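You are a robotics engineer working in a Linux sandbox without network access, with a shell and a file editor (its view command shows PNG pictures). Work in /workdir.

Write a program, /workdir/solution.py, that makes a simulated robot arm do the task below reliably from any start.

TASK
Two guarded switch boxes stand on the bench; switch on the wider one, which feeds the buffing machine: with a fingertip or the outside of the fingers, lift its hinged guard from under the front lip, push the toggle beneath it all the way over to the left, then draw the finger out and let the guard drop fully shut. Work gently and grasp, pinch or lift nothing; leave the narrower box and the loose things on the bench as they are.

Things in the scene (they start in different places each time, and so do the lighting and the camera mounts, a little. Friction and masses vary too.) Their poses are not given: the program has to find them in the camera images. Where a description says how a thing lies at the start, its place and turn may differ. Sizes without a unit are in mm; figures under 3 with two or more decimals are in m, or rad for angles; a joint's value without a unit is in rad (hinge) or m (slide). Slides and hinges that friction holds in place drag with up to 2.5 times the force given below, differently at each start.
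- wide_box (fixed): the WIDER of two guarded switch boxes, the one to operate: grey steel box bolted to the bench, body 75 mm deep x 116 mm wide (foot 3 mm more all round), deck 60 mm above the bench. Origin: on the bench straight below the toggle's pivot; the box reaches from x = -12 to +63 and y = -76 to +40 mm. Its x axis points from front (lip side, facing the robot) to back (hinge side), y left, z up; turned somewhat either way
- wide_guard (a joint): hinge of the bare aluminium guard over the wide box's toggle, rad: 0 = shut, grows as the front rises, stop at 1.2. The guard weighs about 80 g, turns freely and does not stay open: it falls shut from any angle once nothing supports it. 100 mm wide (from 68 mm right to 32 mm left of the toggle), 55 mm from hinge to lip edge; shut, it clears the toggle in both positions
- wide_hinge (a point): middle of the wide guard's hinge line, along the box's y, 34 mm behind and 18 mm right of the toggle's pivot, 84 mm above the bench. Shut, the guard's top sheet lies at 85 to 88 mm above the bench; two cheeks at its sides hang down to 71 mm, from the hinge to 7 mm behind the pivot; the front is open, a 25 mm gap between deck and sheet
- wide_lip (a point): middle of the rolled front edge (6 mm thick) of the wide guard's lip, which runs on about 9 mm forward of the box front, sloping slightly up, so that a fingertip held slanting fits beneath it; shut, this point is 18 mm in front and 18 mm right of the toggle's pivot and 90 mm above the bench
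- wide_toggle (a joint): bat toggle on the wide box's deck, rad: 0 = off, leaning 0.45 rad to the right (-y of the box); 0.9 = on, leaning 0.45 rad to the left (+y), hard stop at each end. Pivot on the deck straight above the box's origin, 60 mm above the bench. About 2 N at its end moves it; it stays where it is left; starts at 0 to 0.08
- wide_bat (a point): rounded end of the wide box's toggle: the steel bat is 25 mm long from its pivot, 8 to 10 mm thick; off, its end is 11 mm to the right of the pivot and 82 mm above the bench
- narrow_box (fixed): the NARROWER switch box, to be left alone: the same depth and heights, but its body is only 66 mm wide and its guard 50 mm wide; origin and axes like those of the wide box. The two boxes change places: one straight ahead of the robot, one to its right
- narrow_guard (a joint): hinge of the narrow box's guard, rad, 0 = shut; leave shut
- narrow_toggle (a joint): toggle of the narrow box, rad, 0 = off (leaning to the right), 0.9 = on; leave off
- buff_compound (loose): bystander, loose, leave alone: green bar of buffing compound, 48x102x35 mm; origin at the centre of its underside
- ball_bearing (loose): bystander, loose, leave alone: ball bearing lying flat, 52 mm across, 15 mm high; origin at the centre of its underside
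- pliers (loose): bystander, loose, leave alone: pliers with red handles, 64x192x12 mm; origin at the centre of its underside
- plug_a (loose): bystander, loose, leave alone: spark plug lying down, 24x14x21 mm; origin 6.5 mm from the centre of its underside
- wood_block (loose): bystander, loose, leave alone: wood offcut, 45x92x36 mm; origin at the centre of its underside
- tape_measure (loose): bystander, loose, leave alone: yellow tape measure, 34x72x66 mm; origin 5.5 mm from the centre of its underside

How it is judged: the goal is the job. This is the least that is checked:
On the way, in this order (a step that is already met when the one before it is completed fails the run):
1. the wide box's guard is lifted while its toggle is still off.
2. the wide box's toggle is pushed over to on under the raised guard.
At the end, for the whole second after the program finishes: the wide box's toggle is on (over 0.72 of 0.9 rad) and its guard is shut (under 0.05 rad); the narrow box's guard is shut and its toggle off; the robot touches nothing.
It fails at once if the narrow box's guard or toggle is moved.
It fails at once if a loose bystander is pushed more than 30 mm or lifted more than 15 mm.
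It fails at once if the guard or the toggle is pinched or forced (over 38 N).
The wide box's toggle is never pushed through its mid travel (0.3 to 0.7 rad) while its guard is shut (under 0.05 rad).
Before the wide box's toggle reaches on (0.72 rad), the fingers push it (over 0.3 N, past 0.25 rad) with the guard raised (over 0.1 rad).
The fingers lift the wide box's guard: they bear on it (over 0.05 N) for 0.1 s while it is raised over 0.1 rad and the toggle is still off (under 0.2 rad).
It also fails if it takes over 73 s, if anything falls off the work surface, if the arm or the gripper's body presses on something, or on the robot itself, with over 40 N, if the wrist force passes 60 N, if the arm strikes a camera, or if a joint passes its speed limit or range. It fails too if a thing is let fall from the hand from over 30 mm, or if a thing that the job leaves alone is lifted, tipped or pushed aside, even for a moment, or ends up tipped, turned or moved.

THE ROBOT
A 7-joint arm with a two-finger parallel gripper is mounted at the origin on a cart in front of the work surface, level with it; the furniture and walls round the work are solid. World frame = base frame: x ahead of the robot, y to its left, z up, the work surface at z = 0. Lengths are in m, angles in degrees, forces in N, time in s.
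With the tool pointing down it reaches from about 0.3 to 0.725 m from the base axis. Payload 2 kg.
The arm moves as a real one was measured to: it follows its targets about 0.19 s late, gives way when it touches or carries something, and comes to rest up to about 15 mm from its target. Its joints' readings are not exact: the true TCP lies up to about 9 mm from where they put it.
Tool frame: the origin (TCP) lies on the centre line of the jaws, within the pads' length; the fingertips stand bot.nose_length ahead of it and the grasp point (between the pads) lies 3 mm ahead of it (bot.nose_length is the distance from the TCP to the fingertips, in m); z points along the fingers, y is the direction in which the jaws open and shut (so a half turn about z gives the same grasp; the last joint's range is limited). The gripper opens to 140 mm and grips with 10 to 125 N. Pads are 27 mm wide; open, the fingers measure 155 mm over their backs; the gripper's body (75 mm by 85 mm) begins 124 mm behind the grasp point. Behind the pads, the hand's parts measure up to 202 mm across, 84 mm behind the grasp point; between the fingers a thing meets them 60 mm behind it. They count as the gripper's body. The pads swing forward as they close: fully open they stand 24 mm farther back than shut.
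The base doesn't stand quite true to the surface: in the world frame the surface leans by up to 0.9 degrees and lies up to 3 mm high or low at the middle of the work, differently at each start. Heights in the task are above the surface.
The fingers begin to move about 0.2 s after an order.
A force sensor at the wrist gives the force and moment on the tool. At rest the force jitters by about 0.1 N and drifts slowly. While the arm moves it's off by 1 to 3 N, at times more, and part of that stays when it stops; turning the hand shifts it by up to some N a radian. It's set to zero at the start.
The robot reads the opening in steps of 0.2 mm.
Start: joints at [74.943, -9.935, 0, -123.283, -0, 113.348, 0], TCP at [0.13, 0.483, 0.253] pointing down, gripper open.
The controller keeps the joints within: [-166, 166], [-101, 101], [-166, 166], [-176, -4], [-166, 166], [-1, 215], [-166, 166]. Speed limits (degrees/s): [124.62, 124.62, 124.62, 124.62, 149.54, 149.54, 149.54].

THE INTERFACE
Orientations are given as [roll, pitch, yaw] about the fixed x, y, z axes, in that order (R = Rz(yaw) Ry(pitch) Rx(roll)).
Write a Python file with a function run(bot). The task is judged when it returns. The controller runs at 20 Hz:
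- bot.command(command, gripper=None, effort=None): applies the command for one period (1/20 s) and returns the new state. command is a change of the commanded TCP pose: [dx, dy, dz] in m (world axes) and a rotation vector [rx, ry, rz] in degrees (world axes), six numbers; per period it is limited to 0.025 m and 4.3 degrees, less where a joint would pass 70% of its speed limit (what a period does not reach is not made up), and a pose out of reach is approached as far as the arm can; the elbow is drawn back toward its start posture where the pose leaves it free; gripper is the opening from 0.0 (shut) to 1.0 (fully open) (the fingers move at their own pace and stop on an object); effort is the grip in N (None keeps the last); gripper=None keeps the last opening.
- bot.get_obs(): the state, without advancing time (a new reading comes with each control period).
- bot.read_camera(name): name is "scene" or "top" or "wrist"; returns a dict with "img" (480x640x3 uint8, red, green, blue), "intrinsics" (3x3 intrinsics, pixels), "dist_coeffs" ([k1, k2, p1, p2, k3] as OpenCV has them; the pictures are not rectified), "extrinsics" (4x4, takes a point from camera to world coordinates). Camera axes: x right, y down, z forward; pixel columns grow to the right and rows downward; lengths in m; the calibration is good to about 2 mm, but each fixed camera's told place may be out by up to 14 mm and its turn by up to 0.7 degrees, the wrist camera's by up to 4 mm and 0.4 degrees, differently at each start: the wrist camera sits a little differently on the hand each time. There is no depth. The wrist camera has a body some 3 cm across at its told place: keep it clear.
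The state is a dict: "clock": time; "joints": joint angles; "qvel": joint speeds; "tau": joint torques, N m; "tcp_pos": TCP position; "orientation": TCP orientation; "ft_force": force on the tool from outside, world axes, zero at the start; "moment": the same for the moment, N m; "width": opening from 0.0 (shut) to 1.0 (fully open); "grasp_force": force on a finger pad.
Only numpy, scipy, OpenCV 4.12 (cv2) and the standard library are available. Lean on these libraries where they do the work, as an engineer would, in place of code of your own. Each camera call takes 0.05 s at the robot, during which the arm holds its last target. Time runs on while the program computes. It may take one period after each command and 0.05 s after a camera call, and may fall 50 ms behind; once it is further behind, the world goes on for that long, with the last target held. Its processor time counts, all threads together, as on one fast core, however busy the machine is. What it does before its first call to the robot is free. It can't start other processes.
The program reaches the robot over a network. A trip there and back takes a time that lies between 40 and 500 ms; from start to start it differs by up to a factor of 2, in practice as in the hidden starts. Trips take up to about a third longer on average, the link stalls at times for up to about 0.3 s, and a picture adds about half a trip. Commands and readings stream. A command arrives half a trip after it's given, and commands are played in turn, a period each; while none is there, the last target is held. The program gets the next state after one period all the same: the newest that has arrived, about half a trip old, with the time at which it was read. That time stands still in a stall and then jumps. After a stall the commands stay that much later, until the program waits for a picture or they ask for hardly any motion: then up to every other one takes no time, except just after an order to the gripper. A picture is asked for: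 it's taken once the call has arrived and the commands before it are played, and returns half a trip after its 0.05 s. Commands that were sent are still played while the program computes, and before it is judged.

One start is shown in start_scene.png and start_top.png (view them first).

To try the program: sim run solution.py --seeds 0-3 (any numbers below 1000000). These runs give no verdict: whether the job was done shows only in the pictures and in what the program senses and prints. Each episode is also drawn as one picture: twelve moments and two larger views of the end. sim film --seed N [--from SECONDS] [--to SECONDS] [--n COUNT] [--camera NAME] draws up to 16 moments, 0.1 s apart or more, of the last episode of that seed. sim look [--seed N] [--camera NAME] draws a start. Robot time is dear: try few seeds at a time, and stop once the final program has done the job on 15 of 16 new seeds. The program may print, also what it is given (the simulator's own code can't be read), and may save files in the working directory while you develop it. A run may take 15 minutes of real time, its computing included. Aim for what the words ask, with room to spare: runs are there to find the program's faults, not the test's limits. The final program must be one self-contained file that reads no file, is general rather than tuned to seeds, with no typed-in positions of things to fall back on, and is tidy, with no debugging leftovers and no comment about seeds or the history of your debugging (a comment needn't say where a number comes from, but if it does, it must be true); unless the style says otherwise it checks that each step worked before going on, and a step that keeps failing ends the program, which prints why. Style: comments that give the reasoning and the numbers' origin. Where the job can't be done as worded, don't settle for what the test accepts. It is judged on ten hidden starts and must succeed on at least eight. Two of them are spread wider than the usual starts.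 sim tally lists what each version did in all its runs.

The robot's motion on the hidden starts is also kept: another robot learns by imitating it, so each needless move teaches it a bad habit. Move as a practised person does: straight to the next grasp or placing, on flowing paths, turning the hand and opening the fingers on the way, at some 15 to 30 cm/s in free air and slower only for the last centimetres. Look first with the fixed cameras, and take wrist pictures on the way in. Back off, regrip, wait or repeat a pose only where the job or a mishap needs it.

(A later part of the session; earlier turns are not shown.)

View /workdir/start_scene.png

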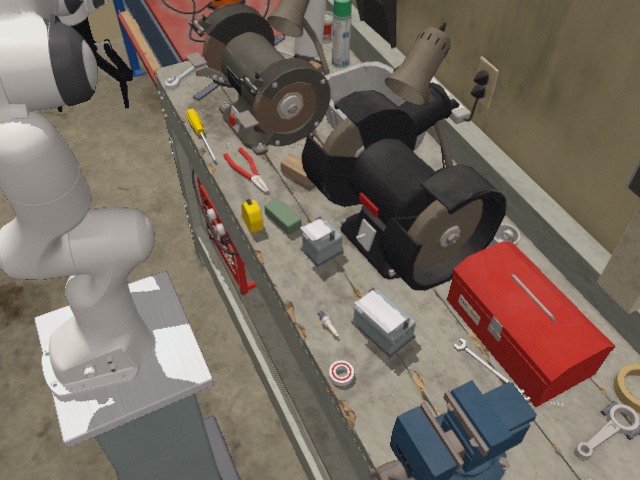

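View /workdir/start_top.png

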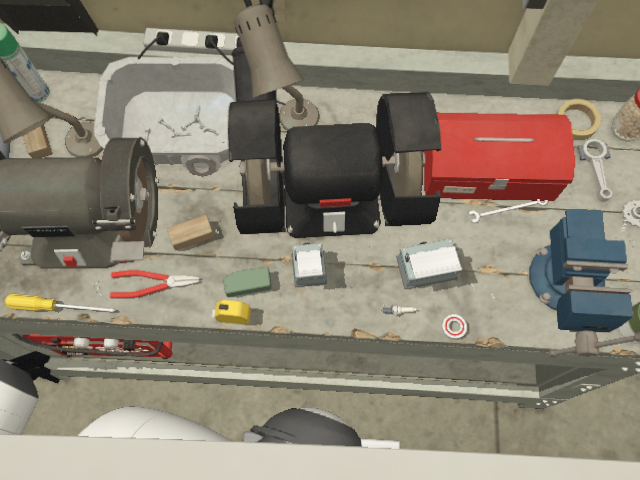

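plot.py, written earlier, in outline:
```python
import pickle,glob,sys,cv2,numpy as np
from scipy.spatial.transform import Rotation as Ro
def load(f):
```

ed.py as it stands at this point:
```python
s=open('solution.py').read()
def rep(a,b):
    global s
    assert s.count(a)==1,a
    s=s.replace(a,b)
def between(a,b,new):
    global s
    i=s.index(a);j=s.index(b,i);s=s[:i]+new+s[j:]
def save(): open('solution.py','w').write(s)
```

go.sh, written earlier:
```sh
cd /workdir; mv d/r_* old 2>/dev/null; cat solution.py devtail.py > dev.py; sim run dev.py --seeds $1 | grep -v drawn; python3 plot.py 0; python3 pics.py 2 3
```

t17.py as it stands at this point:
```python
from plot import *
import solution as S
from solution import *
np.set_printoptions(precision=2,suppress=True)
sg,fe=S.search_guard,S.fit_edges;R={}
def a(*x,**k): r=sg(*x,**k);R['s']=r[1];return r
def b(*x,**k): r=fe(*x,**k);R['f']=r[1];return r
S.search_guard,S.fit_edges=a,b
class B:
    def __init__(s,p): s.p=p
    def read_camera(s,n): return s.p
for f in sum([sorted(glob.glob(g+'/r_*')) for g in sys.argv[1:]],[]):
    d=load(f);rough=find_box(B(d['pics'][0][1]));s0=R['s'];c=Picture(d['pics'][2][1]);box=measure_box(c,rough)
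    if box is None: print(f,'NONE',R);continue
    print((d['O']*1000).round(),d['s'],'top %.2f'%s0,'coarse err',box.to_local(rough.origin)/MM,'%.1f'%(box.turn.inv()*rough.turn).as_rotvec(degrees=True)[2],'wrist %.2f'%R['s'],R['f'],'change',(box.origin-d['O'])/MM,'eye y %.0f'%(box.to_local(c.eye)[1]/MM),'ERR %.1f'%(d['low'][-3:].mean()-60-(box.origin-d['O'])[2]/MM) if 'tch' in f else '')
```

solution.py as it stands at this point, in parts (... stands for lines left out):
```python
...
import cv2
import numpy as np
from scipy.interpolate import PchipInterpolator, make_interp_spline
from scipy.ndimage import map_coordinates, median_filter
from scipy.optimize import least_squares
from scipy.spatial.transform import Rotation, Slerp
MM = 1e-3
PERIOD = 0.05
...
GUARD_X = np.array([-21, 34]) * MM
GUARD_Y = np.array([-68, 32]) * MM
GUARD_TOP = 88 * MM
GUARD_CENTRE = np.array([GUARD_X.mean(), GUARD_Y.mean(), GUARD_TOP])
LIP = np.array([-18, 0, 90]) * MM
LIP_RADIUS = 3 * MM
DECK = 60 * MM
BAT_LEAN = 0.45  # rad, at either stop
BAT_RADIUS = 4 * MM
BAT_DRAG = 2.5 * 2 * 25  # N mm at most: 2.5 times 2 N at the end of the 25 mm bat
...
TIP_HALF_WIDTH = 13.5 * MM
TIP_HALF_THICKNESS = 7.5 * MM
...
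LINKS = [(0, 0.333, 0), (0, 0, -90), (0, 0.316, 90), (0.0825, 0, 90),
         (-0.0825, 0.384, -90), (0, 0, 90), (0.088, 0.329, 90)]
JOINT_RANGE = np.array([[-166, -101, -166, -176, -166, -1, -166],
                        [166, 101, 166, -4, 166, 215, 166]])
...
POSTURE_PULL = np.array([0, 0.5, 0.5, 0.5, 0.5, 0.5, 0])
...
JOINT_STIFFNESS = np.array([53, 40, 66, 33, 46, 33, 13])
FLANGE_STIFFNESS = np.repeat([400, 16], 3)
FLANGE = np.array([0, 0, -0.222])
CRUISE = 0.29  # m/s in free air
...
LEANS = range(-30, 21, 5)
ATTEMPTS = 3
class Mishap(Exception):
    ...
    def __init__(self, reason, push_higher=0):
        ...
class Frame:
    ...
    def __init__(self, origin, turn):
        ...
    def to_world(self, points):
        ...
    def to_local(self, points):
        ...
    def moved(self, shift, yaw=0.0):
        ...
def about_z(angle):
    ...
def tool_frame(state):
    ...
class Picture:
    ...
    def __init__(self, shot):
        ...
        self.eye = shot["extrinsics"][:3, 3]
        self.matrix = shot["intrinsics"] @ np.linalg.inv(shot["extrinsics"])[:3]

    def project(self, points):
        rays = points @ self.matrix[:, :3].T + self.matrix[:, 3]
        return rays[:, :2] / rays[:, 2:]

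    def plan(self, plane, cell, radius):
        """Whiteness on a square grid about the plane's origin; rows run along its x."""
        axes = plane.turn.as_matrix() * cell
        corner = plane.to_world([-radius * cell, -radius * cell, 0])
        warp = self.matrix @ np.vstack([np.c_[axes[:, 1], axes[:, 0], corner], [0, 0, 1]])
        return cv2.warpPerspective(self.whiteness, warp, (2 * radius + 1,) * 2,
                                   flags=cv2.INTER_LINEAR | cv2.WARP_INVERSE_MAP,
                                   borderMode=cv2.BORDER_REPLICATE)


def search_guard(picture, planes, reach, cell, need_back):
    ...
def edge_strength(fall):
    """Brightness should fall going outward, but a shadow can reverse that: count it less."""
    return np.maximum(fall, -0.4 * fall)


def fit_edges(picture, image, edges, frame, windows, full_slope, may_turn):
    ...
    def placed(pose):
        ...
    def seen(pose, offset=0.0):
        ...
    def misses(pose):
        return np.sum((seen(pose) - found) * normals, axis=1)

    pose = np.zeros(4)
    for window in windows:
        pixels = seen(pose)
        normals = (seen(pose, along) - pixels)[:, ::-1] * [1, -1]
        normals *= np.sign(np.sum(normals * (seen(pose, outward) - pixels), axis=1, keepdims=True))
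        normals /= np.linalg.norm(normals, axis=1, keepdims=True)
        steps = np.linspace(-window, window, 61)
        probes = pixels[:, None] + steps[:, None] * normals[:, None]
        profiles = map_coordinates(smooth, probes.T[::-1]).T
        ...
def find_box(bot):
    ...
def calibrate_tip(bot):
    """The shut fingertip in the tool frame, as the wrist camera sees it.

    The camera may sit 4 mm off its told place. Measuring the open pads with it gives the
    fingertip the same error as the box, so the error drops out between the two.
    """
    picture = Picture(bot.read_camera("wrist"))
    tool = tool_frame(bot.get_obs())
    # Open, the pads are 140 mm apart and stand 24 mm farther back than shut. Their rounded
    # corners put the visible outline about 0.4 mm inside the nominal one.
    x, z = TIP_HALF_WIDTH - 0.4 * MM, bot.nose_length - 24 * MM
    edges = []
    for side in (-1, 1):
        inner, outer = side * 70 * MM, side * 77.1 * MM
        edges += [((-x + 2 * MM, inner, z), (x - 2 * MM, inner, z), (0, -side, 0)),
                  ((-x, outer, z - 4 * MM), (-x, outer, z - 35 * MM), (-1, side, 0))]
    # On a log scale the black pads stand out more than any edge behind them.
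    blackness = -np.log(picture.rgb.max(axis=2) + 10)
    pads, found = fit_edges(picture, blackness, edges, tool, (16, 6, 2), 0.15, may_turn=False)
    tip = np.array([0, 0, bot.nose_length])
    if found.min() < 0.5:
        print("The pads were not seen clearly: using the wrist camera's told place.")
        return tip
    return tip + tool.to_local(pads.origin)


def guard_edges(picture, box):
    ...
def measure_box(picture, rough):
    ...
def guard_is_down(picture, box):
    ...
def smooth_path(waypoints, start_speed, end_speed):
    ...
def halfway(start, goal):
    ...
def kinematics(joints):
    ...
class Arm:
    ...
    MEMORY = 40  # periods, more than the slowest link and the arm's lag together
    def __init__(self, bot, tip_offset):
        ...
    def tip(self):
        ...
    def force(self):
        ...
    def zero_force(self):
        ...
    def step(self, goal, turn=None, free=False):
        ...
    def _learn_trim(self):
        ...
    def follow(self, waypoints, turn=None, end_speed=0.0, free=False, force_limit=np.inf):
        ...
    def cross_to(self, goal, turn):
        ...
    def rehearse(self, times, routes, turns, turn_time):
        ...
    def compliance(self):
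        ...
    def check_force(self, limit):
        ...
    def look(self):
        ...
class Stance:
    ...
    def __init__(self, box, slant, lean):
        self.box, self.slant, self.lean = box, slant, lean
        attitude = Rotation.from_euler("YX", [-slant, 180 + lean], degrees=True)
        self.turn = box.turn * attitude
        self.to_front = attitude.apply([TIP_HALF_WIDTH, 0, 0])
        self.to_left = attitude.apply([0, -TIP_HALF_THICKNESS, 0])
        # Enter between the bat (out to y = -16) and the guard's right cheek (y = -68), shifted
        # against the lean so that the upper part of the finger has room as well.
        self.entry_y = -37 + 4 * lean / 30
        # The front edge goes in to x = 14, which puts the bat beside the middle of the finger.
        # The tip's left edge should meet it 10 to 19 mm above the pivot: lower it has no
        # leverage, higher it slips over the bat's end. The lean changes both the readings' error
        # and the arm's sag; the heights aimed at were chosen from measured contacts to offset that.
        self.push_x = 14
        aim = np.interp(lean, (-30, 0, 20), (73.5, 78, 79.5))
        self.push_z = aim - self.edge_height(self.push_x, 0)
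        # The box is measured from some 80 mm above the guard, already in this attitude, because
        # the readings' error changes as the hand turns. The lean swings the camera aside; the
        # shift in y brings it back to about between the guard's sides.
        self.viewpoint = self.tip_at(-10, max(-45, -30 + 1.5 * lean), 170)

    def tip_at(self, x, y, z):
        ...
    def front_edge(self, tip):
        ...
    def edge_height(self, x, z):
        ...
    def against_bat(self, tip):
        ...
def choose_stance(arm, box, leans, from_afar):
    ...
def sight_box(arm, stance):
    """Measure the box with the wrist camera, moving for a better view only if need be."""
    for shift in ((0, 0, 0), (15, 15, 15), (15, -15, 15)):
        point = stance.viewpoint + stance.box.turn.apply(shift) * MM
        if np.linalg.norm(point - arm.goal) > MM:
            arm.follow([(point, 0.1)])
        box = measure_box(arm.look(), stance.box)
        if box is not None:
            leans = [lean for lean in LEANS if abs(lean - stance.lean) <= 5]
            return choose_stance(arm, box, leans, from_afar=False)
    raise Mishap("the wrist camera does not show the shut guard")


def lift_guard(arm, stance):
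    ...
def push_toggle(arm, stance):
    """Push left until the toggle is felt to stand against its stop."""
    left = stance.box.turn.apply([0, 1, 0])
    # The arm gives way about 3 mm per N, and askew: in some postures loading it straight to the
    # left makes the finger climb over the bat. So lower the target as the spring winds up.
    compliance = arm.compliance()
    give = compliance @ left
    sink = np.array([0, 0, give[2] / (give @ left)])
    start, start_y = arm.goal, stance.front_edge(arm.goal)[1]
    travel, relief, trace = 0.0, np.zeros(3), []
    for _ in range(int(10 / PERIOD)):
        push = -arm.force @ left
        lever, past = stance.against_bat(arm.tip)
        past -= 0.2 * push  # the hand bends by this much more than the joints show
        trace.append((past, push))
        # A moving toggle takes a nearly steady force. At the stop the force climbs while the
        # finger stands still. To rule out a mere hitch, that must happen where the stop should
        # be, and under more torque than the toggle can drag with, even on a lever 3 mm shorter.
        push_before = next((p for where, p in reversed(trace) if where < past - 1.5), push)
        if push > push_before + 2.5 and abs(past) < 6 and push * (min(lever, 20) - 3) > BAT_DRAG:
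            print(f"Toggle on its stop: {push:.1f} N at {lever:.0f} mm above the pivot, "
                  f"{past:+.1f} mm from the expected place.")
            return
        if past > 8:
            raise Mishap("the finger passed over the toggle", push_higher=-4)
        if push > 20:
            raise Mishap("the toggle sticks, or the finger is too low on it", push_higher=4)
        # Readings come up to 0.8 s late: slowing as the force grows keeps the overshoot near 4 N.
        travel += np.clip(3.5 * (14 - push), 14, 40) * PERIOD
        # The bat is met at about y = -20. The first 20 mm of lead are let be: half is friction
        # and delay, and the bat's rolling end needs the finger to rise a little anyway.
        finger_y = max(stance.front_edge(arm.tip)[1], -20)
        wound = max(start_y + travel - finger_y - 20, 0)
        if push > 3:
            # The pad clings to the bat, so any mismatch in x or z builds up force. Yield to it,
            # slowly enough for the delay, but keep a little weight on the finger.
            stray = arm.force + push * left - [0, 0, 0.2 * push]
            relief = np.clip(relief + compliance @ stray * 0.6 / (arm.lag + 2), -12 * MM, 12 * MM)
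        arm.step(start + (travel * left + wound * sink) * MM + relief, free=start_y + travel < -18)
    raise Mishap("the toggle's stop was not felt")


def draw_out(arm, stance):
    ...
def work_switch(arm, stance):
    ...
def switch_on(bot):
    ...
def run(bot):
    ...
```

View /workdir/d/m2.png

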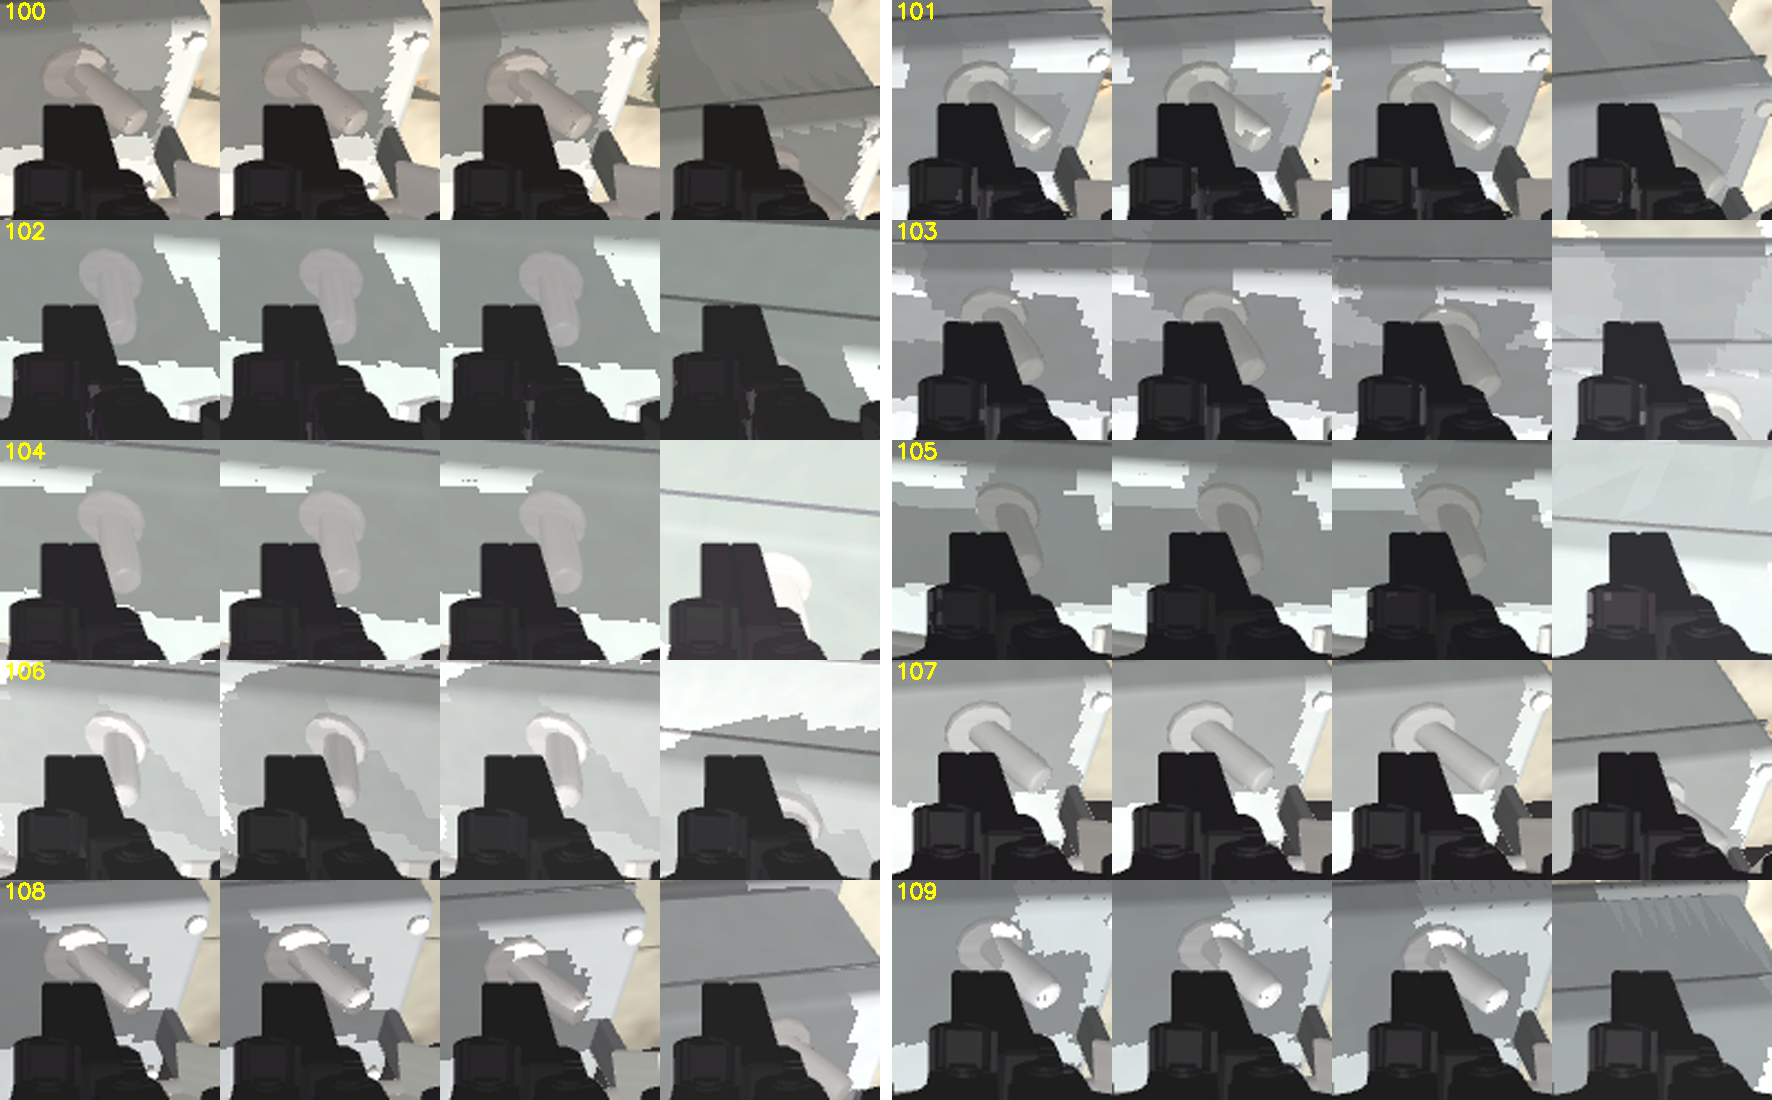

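```bash
cd /workdir && sh go.sh 104,105,109; cat > t20.py <<'E'
from plot import *
import solution as S
from solution import *
fe=S.fit_edges;R={}
def b(*x,**k): r=fe(*x,**k);R.update(f=r[1],e=x[2],fr=r[0],p=x[0]);return r
S.fit_edges=b
class B:
    nose_length=None
    def __init__(s,p): s.p=p
    def read_camera(s,n): return s.p[1]
    def get_obs(s): return s.p[2]
import pickle
B.nose_length=float(sys.argv[1])
T=[]
for f in sum([sorted(glob.glob(g+'/r_*')) for g in sys.argv[2:]],[]):
    d=load(f);p=[p for p in d['pics'] if p[0]=='wrist'][0];t=calibrate_tip(B(p));print((d['O']*1000).round(),(t*1000).round(1),R['f'].round(2))
    row=[];c=R['p'];k=4
    for i in(0,2):
        P=np.vstack([np.linspace(e[0],e[1],8) for e in R['e'][i:i+2]]);uv=c.project(R['fr'].to_world(P));u0,v0=(c.project(tool_frame(p[2]).to_world(P)).mean(0)-[55,45]).astype(int)
        im=cv2.resize((255*(c.rgb[v0:v0+90,u0:u0+110,::-1]/255)**.6).astype('u1'),None,fx=k,fy=k,interpolation=cv2.INTER_CUBIC)
        for q in uv: cv2.circle(im,tuple(((q-[u0,v0]+.5)*k).astype(int)),2,(0,0,255),-1)
        row.append(im)
    T.append(np.hstack(row))
cv2.imwrite('d/cal.png',np.vstack(T[:4]))
E
grep -n nose *.py | grep -v "solution\|dev\|touch" | head -5
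```

```text
seed 104: ran (26.32 s, 0.46 s of it while the program computed)
  peaks (forces smoothed over 0.04 s; joint_speed as a share of its limit): {'wrist_N': 21.8, 'joint_speed': 0.26}
  printed:
    box [ 0.468  0.071 -0.003] -4 30 -25 lag 9 cal [ 0.9  0.9 20.1]
    lift_guard 3.9; push_toggle 7.6; draw_out 11.6; pull 0.3
    Attempt 1: the toggle sticks, or the finger is too low on it.
    lift_guard 15.8; push_toggle 19.5; Toggle on its stop: 9.4 N at 16 mm above the pivot, +0.0 mm from the expected place.
    draw_out 21.6; pull -0.0
    The wide box is switched on and its guard is shut.
seed 105: ran (15.92 s, 0.31 s of it while the program computed)
  peaks (forces smoothed over 0.04 s; joint_speed as a share of its limit): {'wrist_N': 12.67, 'joint_speed': 0.31}
  printed:
    box [0.465 0.135 0.007] -2 30 -20 lag 10 cal [-1.9 -3.5 20.2]
    lift_guard 4.0; push_toggle 8.7; Toggle on its stop: 9.3 N at 17 mm above the pivot, +1.3 mm from the expected place.
    draw_out 10.9; pull 0.0
    The wide box is switched on and its guard is shut.
seed 109: ran (30.47 s, 0.41 s of it while the program computed)
  peaks (forces smoothed over 0.04 s; joint_speed as a share of its limit): {'wrist_N': 25.75, 'joint_speed': 0.43}
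  printed:
    box [ 0.459 -0.271  0.003] -19 30 20 lag 10 cal [-1.9 -3.6 20.1]
    lift_guard 5.3; push_toggle 9.1; draw_out 13.8; pull 0.1
    Attempt 1: the toggle sticks, or the finger is too low on it.
    lift_guard 18.3; push_toggle 22.1; Toggle on its stop: 13.7 N at 20 mm above the pivot, -2.8 mm from the expected place.
    draw_out 25.3; pull 0.7
    The wide box is switched on and its guard is shut.
3 run
ex2.py:234:    def __init__(s,bot): s.bot=bot;s.L=[];s.pics=[];s.nose_length=bot.nose_length;s.arm=None;s.x={};s.tag=''
ex2.py:251:    arm=bot.arm=Arm(bot,dl+[0,0,bot.nose_length])
exmain.py:10:    arm=bot.arm=Arm(bot,dl+[0,0,bot.nose_length])
grab.py:3:    o=bot.get_obs(); print(o, bot.nose_length, [a for a in dir(bot) if not a.startswith('_')])
log.py:4:    def __init__(s,bot): s.bot=bot;s.L=[];s.pics=[];s.nose_length=bot.nose_length;s.arm=None;s.x={};s.tag=''
```

```bash
cd /workdir && grep -n "nose_length *=" t*.py | head -3; python3 t20.py 0.02 d
```

View /workdir/d/fp.png

View /workdir/d/m2.png

View /workdir/d/m.png

```text
t12.py:6:    nose_length=.022
t20.py:8:    nose_length=None
t20.py:13:B.nose_length=float(sys.argv[1])
[465. 135.   7.] [-1.9 -3.5 20.2] [1.  1.  1.  0.7]
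[468.  71.  -3.] [ 0.9  0.9 20.1] [1. 1. 1. 1.]
[ 459. -271.    3.] [-1.9 -3.6 20.1] [1. 1. 1. 1.]
```

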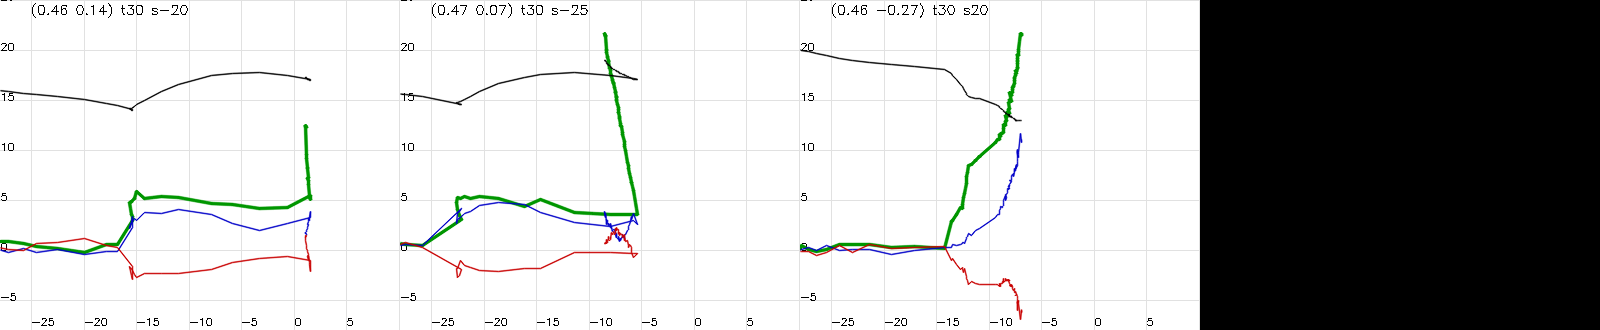

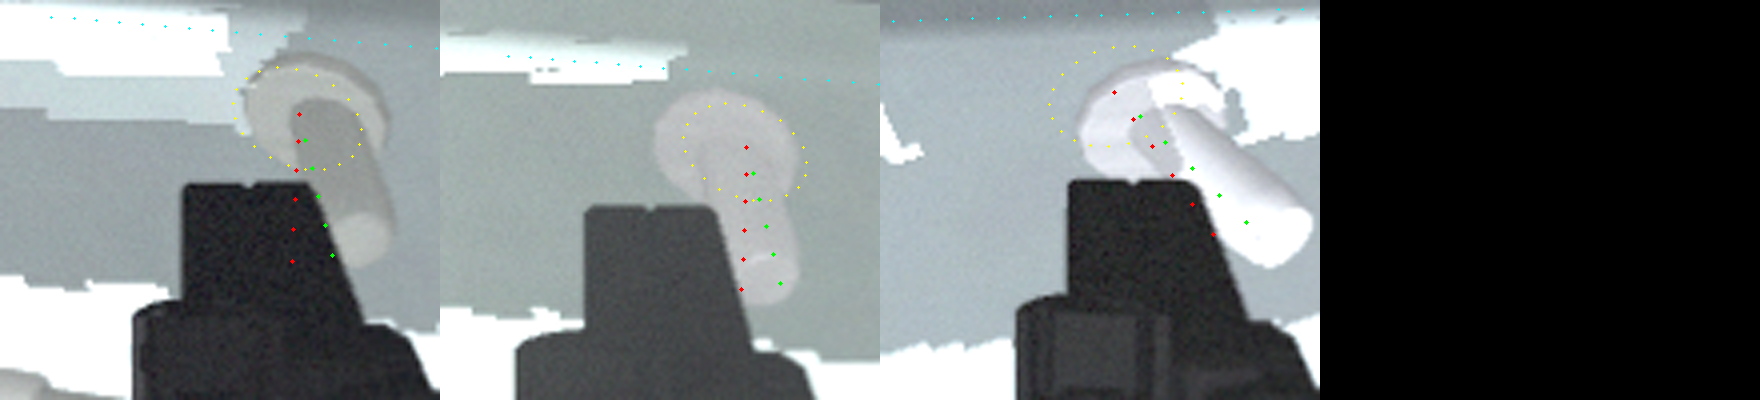

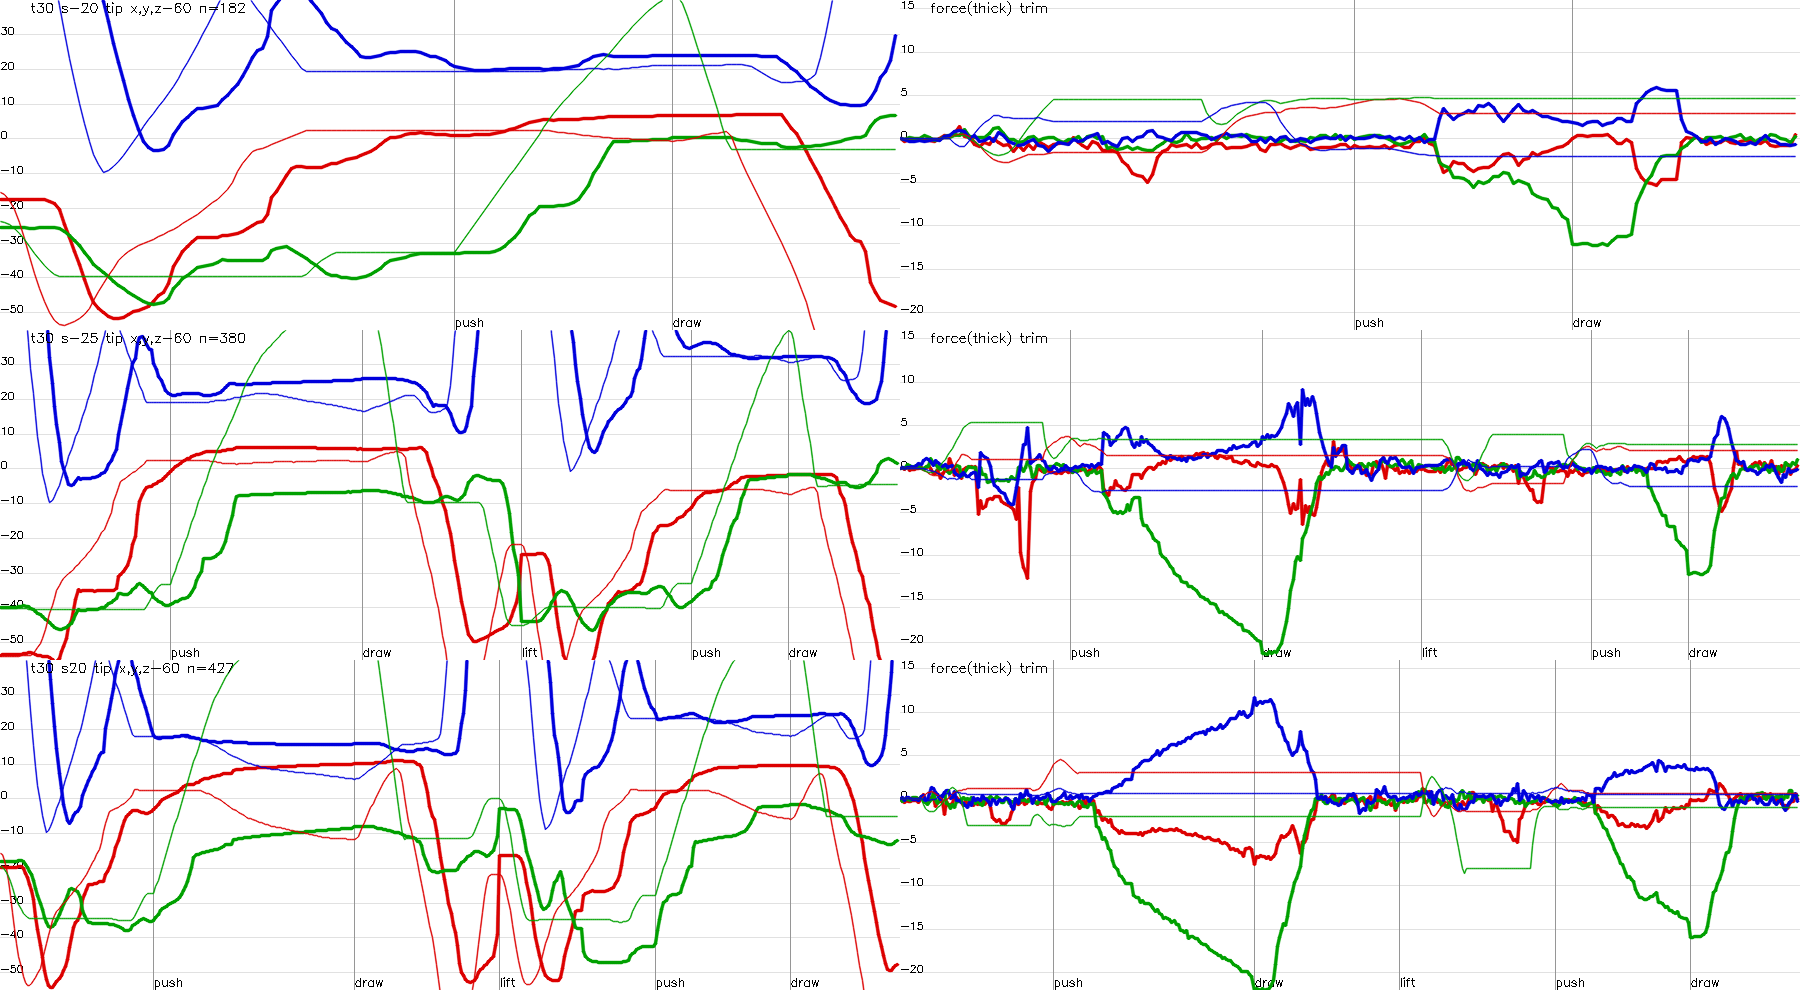

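```bash
cd /workdir && mkdir -p k2 && cp d/r_* k2/ && cp $(ls old/r_* | tail -6) k2/ && cat > t21.py <<'E'
from plot import *
import solution as S
from solution import *
np.set_printoptions(precision=1,suppress=True,linewidth=200)
T=[]
for f in sorted(glob.glob('k2/r_*')):
    d=load(f)
    if abs(d['O'][1]-.071)>.002: continue
    class B:
        def read_camera(s,n): return d['pics'][0][1]
    rough=find_box(B())
    for i in(2,4):
        c=Picture(d['pics'][i][1]);box=measure_box(c,rough);print(box.origin*1000,box.turn.as_rotvec(degrees=True),box.to_local(c.eye)/MM);rough=box
        uv=c.project(box.to_world(GUARD_CENTRE[None]))[0].astype(int);u0,v0=uv[0]-110,uv[1]-65;k=4
        im=cv2.resize(c.rgb[v0:v0+130,u0:u0+220,::-1].astype('u1'),None,fx=k,fy=k,interpolation=cv2.INTER_CUBIC)
        for e in guard_edges(c,box):
            for p in c.project(box.to_world(np.linspace(e[0],e[1],12))): cv2.circle(im,tuple(((p-[u0,v0]+.5)*k).astype(int)),2,(0,0,255),-1)
        T.append(im)
cv2.imwrite('d/m2.png',np.hstack(T))
E
python3 t21.py; cat > t22.py <<'E'
from plot import *
import solution as S, pickle
from solution import *
np.set_printoptions(precision=1,suppress=True,linewidth=200)
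for f in sorted(glob.glob('k2/r_*')):
    d=pickle.load(open(f,'rb'));L=d['L'];box=Frame(d['O'],about_z(d['yaw']));R=box.turn.as_matrix();st=Stance(box,d['t'],d['s'])
    i0=[i for i,l in enumerate(L) if l[0]=='push'][0];i1=[i for i,l in enumerate(L) if l[0]=='draw'][0]
    A=Arm.__new__(Arm);A.tip_offset=d['off'];A.turn=st.turn;A.state=L[i0][1];C=R.T@A.compliance()@R*1000
    z=np.median([l[1]['ft_force'] for l in L[i0-5:i0+5]],0)
    print((d['O']*1000).round(),d['s'],'C',C.ravel(),'sink %.2f'%(C[2,1]/C[1,1]))
    for i in list(range(i0+d['lag']+14,i1,12))+[i1+1]:
        j=min(i-d['lag'],i1-1) if i<i1 else i1-1
        tip=tool_frame(L[i][1]).to_world(d['off']);F=-R.T@(L[i][1]['ft_force']-z);off=R.T@(L[j][2]-tip)*1000
        print('    F',F,'off',off,'model',C@F,'lever,past',np.array(st.against_bat(tip)))
E
python3 t22.py
```

View /workdir/d/m2.png

```text
[467.7  70.8  -3.2] [ 0.   0.  -4.1] [-210.8   47.1  312. ]
[459.4  71.    5.9] [ 0.   0.  -4.5] [-176.6   44.7  295.3]
[467.  64.   3.] -30 C [ 2.2  0.6  1.5  0.6  3.2 -0.2  1.5 -0.2  2.3] sink -0.06
    F [-1.1  4.5 -1.4] off [-4.3 11.5 -2.8] model [-1.5 14.  -5.6] lever,past [ 13.8 -13.2]
    F [-2.8  6.8  0.1] off [-4.8 17.7 -4.8] model [-1.8 20.  -5.3] lever,past [14.7  1.9]
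    F [-3.  12.4 -0.3] off [-2.6 40.8 -5.6] model [ 0.9 37.9 -7.5] lever,past [14.7  2.8]
[452.  32.   8.] -30 C [ 2.3  0.7  1.4  0.7  3.  -0.3  1.4 -0.3  2.2] sink -0.09
    F [-0.4  5.2 -0.2] off [-4.2 14.9 -0.8] model [ 2.4 15.4 -2.4] lever,past [ 12.3 -15.9]
    F [-1.1  5.4 -1.5] off [-5.9 18.1 -5.5] model [-0.7 16.  -6.2] lever,past [14.5  1.8]
    F [-3.  14.5 -0.4] off [-4.9 42.8 -6.9] model [ 2.6 41.9 -9.2] lever,past [15.5  3.3]
[ 458. -316.    3.] 0 C [ 2.4  0.4  1.3  0.4  3.4 -1.2  1.3 -1.2  1.5] sink -0.34
    F [-1.6  4.8  1.1] off [-3.7 11.8 -1.6] model [-0.1 14.1 -5.8] lever,past [ 17.5 -10.3]
    F [ 1.9  6.5 -4.8] off [ -4.7  27.2 -10. ] model [  0.9  28.4 -12.4] lever,past [19.3 -2.8]
    F [-4.2 13.9  2.9] off [ -6.5  47.2 -16.4] model [ -0.1  41.8 -17.2] lever,past [20.6  3.7]
[ 486. -176.    2.] 20 C [ 2.2 -0.1  1.4 -0.1  3.6 -0.4  1.4 -0.4  1.4] sink -0.11
    F [-2.   4.4  1. ] off [-4.6 14.7  0.6] model [-3.2 15.7 -3.1] lever,past [14.7 -9.7]
    F [ 2.4 10.1 -3.8] off [-5.5 35.1 -2.8] model [-1.  37.7 -6.1] lever,past [15.4 -6.7]
    F [ 4.  12.5 -6.1] off [-7.8 48.5 -6.2] model [-1. 47. -8.] lever,past [15.6 -4.4]
    F [ 4.3 12.4 -9. ] off [-10.9  50.   -9.5] model [ -4.2  47.8 -11.4] lever,past [16.5  2.1]
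    F [ 2.5 14.5 -7. ] off [-13.5  57.3 -10.5] model [ -5.5  54.6 -12. ] lever,past [16.9  2.3]
    F [ 2.5 16.2 -7.8] off [-15.9  68.4 -12. ] model [ -6.7  61.2 -13.8] lever,past [17.2  2.7]
[458.  26.  11.] -30 C [ 2.3  0.7  1.4  0.7  3.  -0.3  1.4 -0.3  2.2] sink -0.10
    F [-0.5  5.3  0.3] off [-3.5 14.8 -0.2] model [ 3.  15.5 -1.6] lever,past [ 12.  -15.6]
    F [-1.7  7.1 -1. ] off [-4.7 18.5 -5.1] model [-0.4 20.6 -6.9] lever,past [14.3  2.3]
    F [-3.  14.9 -0.6] off [-4.7 44.5 -7.8] model [  2.6  43.1 -10. ] lever,past [15.3  3.6]
[ 501. -302.   -3.] 10 C [ 2.3  0.   1.6  0.   3.6 -0.7  1.6 -0.7  1.5] sink -0.21
    F [ 2.7  5.  -1.4] off [-5.1 16.  -0.7] model [ 4.  19.  -1.7] lever,past [ 15.8 -12.4]
    F [ 3.5  8.1 -4.1] off [-8.2 33.7 -6.4] model [ 1.6 32.1 -6.9] lever,past [15.7 -7.7]
    F [ 1.5 10.4 -4.8] off [-14.   42.5 -11.3] model [ -3.9  40.7 -12.7] lever,past [15.7 -4.5]
    F [ 2.9 10.7 -7.4] off [-16.2  45.9 -14. ] model [ -4.8  43.7 -14.7] lever,past [16.3 -0.8]
    F [ 0.5 12.6 -4.4] off [-16.8  50.3 -14.4] model [ -5.5  48.6 -15.3] lever,past [16.6  1.5]
    F [-3.6 14.9  0.2] off [-16.7  57.2 -15.3] model [ -7.7  53.3 -16.4] lever,past [17.1  1.6]
[465. 135.   7.] -20 C [2.  0.3 1.4 0.3 3.4 0.2 1.4 0.2 2.2] sink 0.06
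    F [ 2.8  5.8 -3. ] off [-3.3 13.7 -1.4] model [ 3.3 19.9 -1.6] lever,past [ 14.5 -13.9]
    F [ 0.6  6.6 -3.2] off [-5.5 17.5 -3.7] model [-0.9 21.7 -4.7] lever,past [17.1  2.7]
    F [-1.4 12.4 -1.7] off [-7.4 40.6 -2.9] model [-0.8 41.  -3. ] lever,past [17.2  3.6]
[468.  71.  -3.] -25 C [2.1 0.5 1.4 0.5 3.3 0.  1.4 0.  2.2] sink 0.01
    F [ 2.1  5.  -4.7] off [-3.  15.5 -4.1] model [ 0.4 17.6 -7.2] lever,past [ 16.6 -17.6]
    F [-0.3  8.  -2.3] off [-4.6 21.8 -4.2] model [ 0.2 26.4 -5.3] lever,past [17.3 -4.6]
    F [-1.8 13.  -0.9] off [-4.1 39.1 -3.1] model [ 1.4 42.1 -4.2] lever,past [17.7 -4.4]
    F [-1.9 15.6 -1.6] off [-4.  48.1 -4.4] model [ 1.6 50.7 -5.7] lever,past [17.9 -4.3]
    F [-1.  18.  -2.4] off [-3.6 56.8 -6.3] model [ 3.4 58.9 -6.2] lever,past [18.4 -4.4]
    F [-0.7 21.3 -3.3] off [-3.7 69.5 -9.2] model [ 4.6 70.1 -7.5] lever,past [18.9 -4.2]
[ 459. -271.    3.] 20 C [ 2.1 -0.3  1.6 -0.3  3.7 -0.2  1.6 -0.2  1.5] sink -0.05
    F [ 1.8  4.1 -0.6] off [-3.5 15.9  1.1] model [ 1.6 14.5  1.1] lever,past [ 16.4 -11.7]
    F [ 3.4  9.3 -2.1] off [-6.  37.3 -0.2] model [ 1.1 33.4  0.5] lever,past [15.1 -9.1]
    F [ 3.2 12.6 -4.9] off [-11.9  49.2  -3.8] model [-4.8 45.9 -4.8] lever,past [13.8 -6.1]
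    F [ 3.1 14.7 -6.3] off [-16.   57.6  -6.5] model [-8.  54.1 -7.6] lever,past [13.4 -5.2]
    F [ 4.  16.4 -7.3] off [-18.2  65.7  -7.6] model [-8.  60.2 -7.9] lever,past [13.2 -4.3]
    F [ 5.3 18.3 -9.1] off [-20.1  73.8  -8.3] model [-8.7 66.8 -8.9] lever,past [12.9 -3.6]
    F [  6.1  21.5 -10.7] off [-21.9  88.3 -10.2] model [-10.6  78.6 -10.8] lever,past [12.9 -2.6]
```

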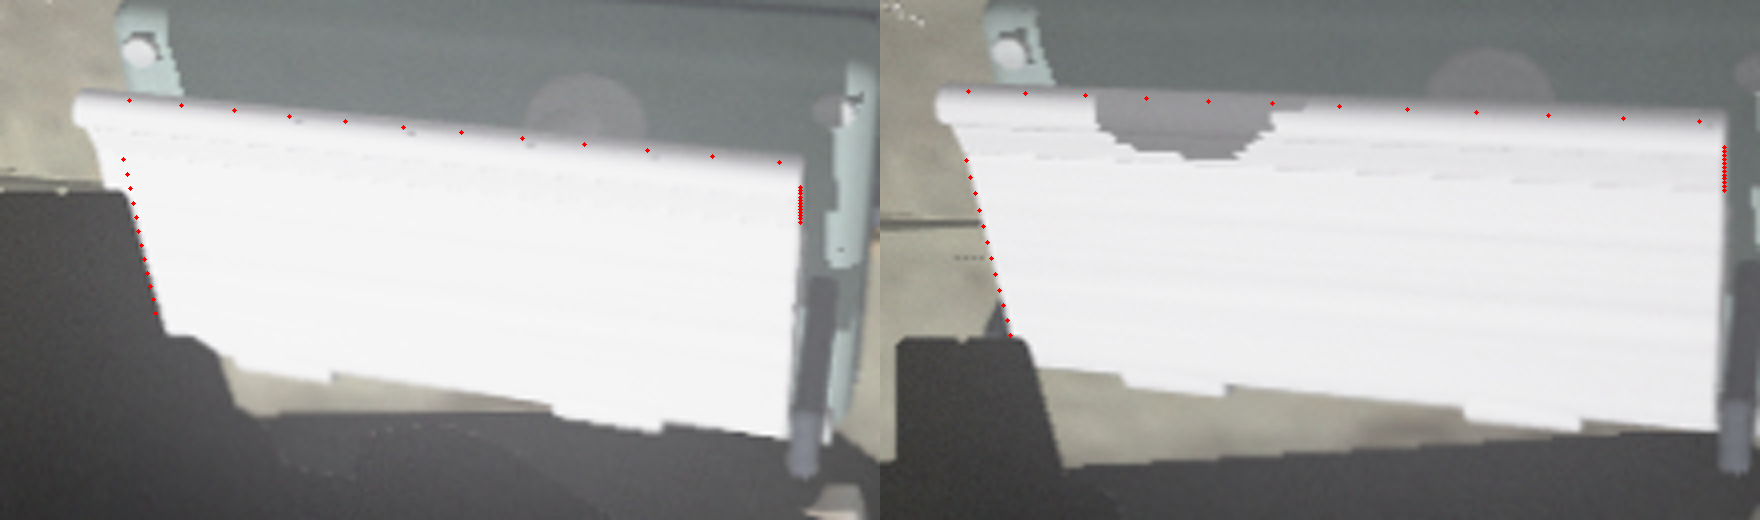

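```bash
cd /workdir && cat peek.py; cat t12.py | head -40
```

```text
from plot import *
from solution import *
T=[]
for f in sorted(glob.glob('d/r_*')):
    d=load(f);box=Frame(d['O'],about_z(d['yaw']));c=Picture(d['pics'][-2][1]);k=4;u0,v0=285,205
    im=np.clip(c.rgb[v0:v0+100,u0:u0+110,::-1]*1.4,0,255).astype('u1');im=cv2.resize(im,None,fx=k,fy=k,interpolation=cv2.INTER_CUBIC)
    def mark(p,col,r=2):
        for uv in c.project(box.to_world(np.array(p,float)*MM)): cv2.circle(im,tuple(((uv-[u0,v0]+.5)*k).astype(int)),r,col,-1)
    mark([(8*np.cos(a),8*np.sin(a),61) for a in np.arange(0,6.28,.3)],(0,255,255),1)
    mark([(-12,y,60) for y in range(-30,30,3)],(255,255,0),1)
    for a,col in((.45,(0,255,0)),(.27,(0,0,255))): mark([(0,l*np.sin(a),60+l*np.cos(a)) for l in(0,5,10,15,20,25)],col)
    T.append(im)
while len(T)%4: T.append(T[0]*0)
cv2.imwrite('d/m2.png',np.vstack([np.hstack(T[i:i+4]) for i in range(0,len(T),4)]))
import kin,solution as S,sys,numpy as np
from kin import *
from multiprocessing import Pool
W=np.array([0,1,1,1,1,1,0])*.025
class Bot:
    nose_length=.022
    def __init__(s): s.q=Q0.copy();s.Q=[];T=fk(s.q)[0];s.p=T[:3,3].copy();s.R=Ro.from_matrix(T[:3,:3])
    def get_obs(s): return dict(tcp_pos=s.p.copy(),orientation=s.R.as_euler('xyz',degrees=True),ft_force=np.zeros(3))
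    def command(s,c,gripper=None):
        s.p=s.p+c[:3];s.R=Ro.from_rotvec(c[3:],degrees=True)*s.R
        for it in range(2):
            T,J=fk(s.q);e=np.r_[s.p-T[:3,3],(s.R*Ro.from_matrix(T[:3,:3]).inv()).as_rotvec()]
            Ji=np.linalg.pinv(J);s.q=s.q+np.degrees(Ji@e)+(it==0)*(np.eye(7)-Ji@J)@(W*(Q0-s.q))
        s.Q.append(s.q);return s.get_obs()
def sim(a):
    (x,y,w),s=a;b=Bot();arm=S.Arm(b,np.array([0,0,.022]));box=S.Frame([x,y,0],S.about_z(w));st=S.Stance(box,28,s)
    arm.cross_to(st.viewpoint(),st.turn);n=len(b.Q);S.lift_guard(arm,st);arm.follow([(st.tip_at(16,5,82),.03)]);S.draw_out(arm,st)
    Q=np.array(b.Q);V=np.abs(np.diff(Q,axis=0))*20
    return np.minimum(Q-LO,HI-Q).min(),V[:n].max(),V[n:].max(),Q[n][2],st.cramp()>0
if __name__=='__main__':
    pl=[(x,y,w) for x,y in((.46,-.1),(.5,0),(.44,-.2),(.5,-.2),(.46,-.28),(.53,-.28),(.58,-.33)) for w in(-35,-20,-10,0,10,25)]
    ss=(-30,-20,-10,0,10,20);r=Pool(4).map(sim,[(p,s) for p in pl for s in ss])
    print(' '*18,*['%17d'%s for s in ss])
    for i,p in enumerate(pl): print('%18s'%str(p),*['%3.0f %3.0f/%3.0f q%4.0f%s'%(*v[:4],' *'[int(v[4])]) for v in r[i*6:i*6+6]])
```

```bash
cd /workdir && cp solution.py s_v14.py && cat > e.py <<'E'
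from ed import *
import ed
ed.rep("""    def plan(self, plane, cell, radius):
        \"\"\"Whiteness on a square grid about the plane's origin; rows run along its x.\"\"\"
""","""    def crop_at(self, point):
        \"\"\"Leave the rows from that of `point` downward out of the edge searches.\"\"\"
        self.whiteness = self.whiteness[:int(self.project(point[None])[0, 1])]

    def plan(self, plane, cell, radius):
        \"\"\"Whiteness on a square grid about the plane's origin, rows along x; NaN if unseen.\"\"\"
""")
ed.rep("""flags=cv2.INTER_LINEAR | cv2.WARP_INVERSE_MAP,
                                   borderMode=cv2.BORDER_REPLICATE)""","""flags=cv2.INTER_LINEAR | cv2.WARP_INVERSE_MAP,
                                   borderValue=np.nan)""")
ed.rep("""    return np.maximum(fall, -0.4 * fall)""","""    return np.fmax(np.maximum(fall, -0.4 * fall), 0)  # fmax makes the unseen count as 0""")
ed.rep("map_coordinates(smooth, probes.T[::-1]).T","map_coordinates(smooth, probes.T[::-1], cval=np.nan).T")
ed.rep("""        box = measure_box(arm.look(), stance.box)
""","""        picture = arm.look()
        # Where the finger covers a side of the guard, its own edge would pass for that side.
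        picture.crop_at(arm.tip - arm.turn.apply([TIP_HALF_WIDTH + MM, 0, 0]))
        box = measure_box(picture, stance.box)
""")
ed.rep("self.tip_at(-10, max(-45","self.tip_at(0, max(-45")
ed.rep("    if found.min() < 0.5:\n","    if np.sort(found)[1] < 0.5:  # three of the four edges are enough\n")
ed.rep("""    left = stance.box.turn.apply([0, 1, 0])
    # The arm gives""","""    left = stance.box.turn.apply([0, 1, 0])
    back = stance.box.turn.apply([-np.sin(np.radians(stance.slant)), 0,
                                  np.cos(np.radians(stance.slant))])
    # The arm gives""")
ed.between("            stray = arm.force + push","        arm.step(start + (travel","""            change = compliance @ (arm.force + push * left - [0, 0, 0.2 * push])
            if past < -5:
                # Until the bat is upright, thrust along the finger only works the tip down it.
                change += back * 0.5 * MM * max(arm.force @ back - 2, 0)
            relief += change * 0.6 / (arm.lag + 2)
            relief /= max(np.linalg.norm(relief) / (15 * MM), 1)
""")
save()
E
python3 e.py; cat > t23.py <<'E'
from plot import *
import solution as S,pickle
from solution import *
np.set_printoptions(precision=1,suppress=True,linewidth=200)
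sg,fe=S.search_guard,S.fit_edges;R={}
def a(*x,**k): r=sg(*x,**k);R['s']=r[1];return r
def b(*x,**k): r=fe(*x,**k);R['f']=r[1];return r
S.search_guard,S.fit_edges=a,b
class B:
    def __init__(s,p): s.p=p
    def read_camera(s,n): return s.p
for f in sum([sorted(glob.glob(g+'/r_*')) for g in sys.argv[1:]],[]):
    d=load(f);rough=find_box(B(d['pics'][0][1]));s0=R['s'];p=d['pics'][2];c=Picture(p[1]);t=tool_frame(p[2])
    c.crop_at(t.to_world(d['off']-[.0145,0,0]));box=measure_box(c,rough)
    if box is None: print(f,'NONE',R);continue
    print((d['O']*1000).round(),d['s'],'top %.2f'%s0,'row',len(c.whiteness),'wrist %.2f'%R['s'],(R['f']*100).round(),'change',(box.origin-d['O'])/MM,'ERR %.1f'%(d['low'][-3:].mean()-60-(box.origin-d['O'])[2]/MM) if 'tch' in f else '')
E
python3 t23.py k2 tch tch0 keep
```

```text
k2/r_1799220347103.pkl NONE {'s': np.float32(0.26400188), 'f': array([0.8, 0.3, 0.6])}
[452.  32.   8.] -30 top 0.81 row 248 wrist 0.74 [100. 100. 100.] change [0. 0. 0.] 
[ 458. -316.    3.] 0 top 0.67 row 249 wrist 0.69 [100.  88.  71.] change [ 0.   0.  -0.1] 
[ 486. -176.    2.] 20 top 0.77 row 246 wrist 0.67 [ 83. 100.  96.] change [ 0.7  0.6 -1.5] 
[458.  26.  11.] -30 top 0.90 row 256 wrist 0.52 [ 88.  46. 100.] change [-0.  0. -0.] 
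[ 501. -302.   -3.] 10 top 0.69 row 250 wrist 0.70 [100. 100. 100.] change [-0.  0.  0.] 
[465. 135.   7.] -20 top 0.80 row 247 wrist 0.71 [ 88.  92. 100.] change [-0.  0.  0.] 
k2/r_1799220903837.pkl NONE {'s': np.float32(0.28493685), 'f': array([0.9, 0.5, 1. ])}
[ 459. -271.    3.] 20 top 0.82 row 245 wrist 0.74 [ 92. 100. 100.] change [ 0.  0. -0.] 
tch/r_1799220205830.pkl NONE {'s': np.float32(0.26400188), 'f': array([0.8, 0.3, 0.6])}
[472. -14.   4.] -30 top 0.77 row 257 wrist 0.74 [ 96. 100. 100.] change [ 0.1 -0.1 -0.2] ERR 3.5
[469.  64.  10.] -25 top 0.83 row 256 wrist 0.64 [ 79.  92. 100.] change [ 0.3 -0.3 -0.5] ERR -1.3
[449.  81.   6.] -20 top 0.84 row 254 wrist 0.68 [ 96.  75. 100.] change [-0.1  0.   0.1] ERR -0.7
[ 486. -176.    2.] 20 top 0.77 row 246 wrist 0.67 [ 83. 100.  96.] change [ 0.7  0.6 -1.5] ERR 3.2
[ 463. -201.   -6.] 5 top 0.78 row 248 wrist 0.84 [ 75. 100. 100.] change [ 0.3  0.3 -0.4] ERR 5.0
[ 463. -102.   13.] -30 top 0.71 row 248 wrist 0.67 [100.  88.  83.] change [-0.2  0.3  0.3] ERR 0.1
[470.  66.  13.] -30 top 0.83 row 254 wrist 0.68 [ 92. 100. 100.] change [-0.6  0.6  0.6] ERR -1.4
[473. -13.   7.] -30 top 0.77 row 253 wrist 0.70 [100. 100.  92.] change [-0.2  0.2  0.2] ERR 1.3
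[450.  81.   8.] -25 top 0.84 row 255 wrist 0.69 [100.  88. 100.] change [-0.  0.  0.] ERR -2.9
[ 463. -201.   -6.] 10 top 0.78 row 247 wrist 0.85 [ 92. 100. 100.] change [ 0.1  0.1 -0.2] ERR 4.2
[ 452. -303.   -9.] 5 top 0.79 row 245 wrist 0.80 [100. 100. 100.] change [ 0.3  0.2 -0.5] ERR 3.1
[ 485. -175.    0.] 20 top 0.77 row 251 wrist 0.80 [ 92. 100. 100.] change [ 0.8  0.7 -1.1] ERR 4.5
tch0/r_1799219943707.pkl NONE {'s': np.float32(0.31193677), 'f': array([0.8, 0.3, 0.5])}
[ 542. -215.   -0.] -5 top 0.78 row 247 wrist 0.82 [ 88. 100. 100.] change [0. 0. 0.] ERR 4.1
[ 463. -201.   -6.] 10 top 0.78 row 247 wrist 0.85 [100. 100. 100.] change [ 0.1  0.1 -0.2] 
[ 452. -303.   -9.] 5 top 0.79 row 245 wrist 0.80 [100. 100. 100.] change [ 0.3  0.2 -0.5] 
[ 532. -279.    1.] 0 top 0.74 row 254 wrist 0.61 [100.  54.  71.] change [-0.   0.  -0.1] 
[ 511. -235.   -2.] 0 top 0.81 row 249 wrist 0.86 [ 79. 100. 100.] change [ 0.  0. -0.] 
[ 463. -102.   13.] -30 top 0.71 row 248 wrist 0.67 [100.  88.  83.] change [-0.2  0.3  0.3] 
[450.  81.   8.] -25 top 0.84 row 255 wrist 0.69 [100.  88. 100.] change [-0.  0.  0.] 
[462. -86.  11.] -30 top 0.84 row 253 wrist 0.59 [100.  71.  83.] change [-0.2  0.5  0.4] 
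[ 463. -102.   13.] -30 top 0.71 row 248 wrist 0.67 [100.  88.  83.] change [-0.2  0.3  0.3] 
[ 542. -215.   -0.] -5 top 0.78 row 247 wrist 0.82 [ 88. 100. 100.] change [0. 0. 0.] 
keep/r_1799219722587.pkl NONE {'s': np.float32(0.31193677), 'f': array([0.8, 0.3, 0.5])}
[ 568. -264.    3.] 0 top 0.78 row 261 wrist 0.68 [ 88. 100. 100.] change [-0. -0.  0.] 
[ 439. -216.   -2.] 20 top 0.86 row 253 wrist 0.81 [ 96. 100. 100.] change [-0.  -0.   0.1] 
[ 485. -175.    0.] 20 top 0.77 row 251 wrist 0.80 [ 92. 100. 100.] change [ 0.8  0.7 -1.1] 
[475.  97.  10.] -30 top 0.75 row 252 wrist 0.52 [96. 67. 92.] change [ 0.4 -0.5 -0.6]
```

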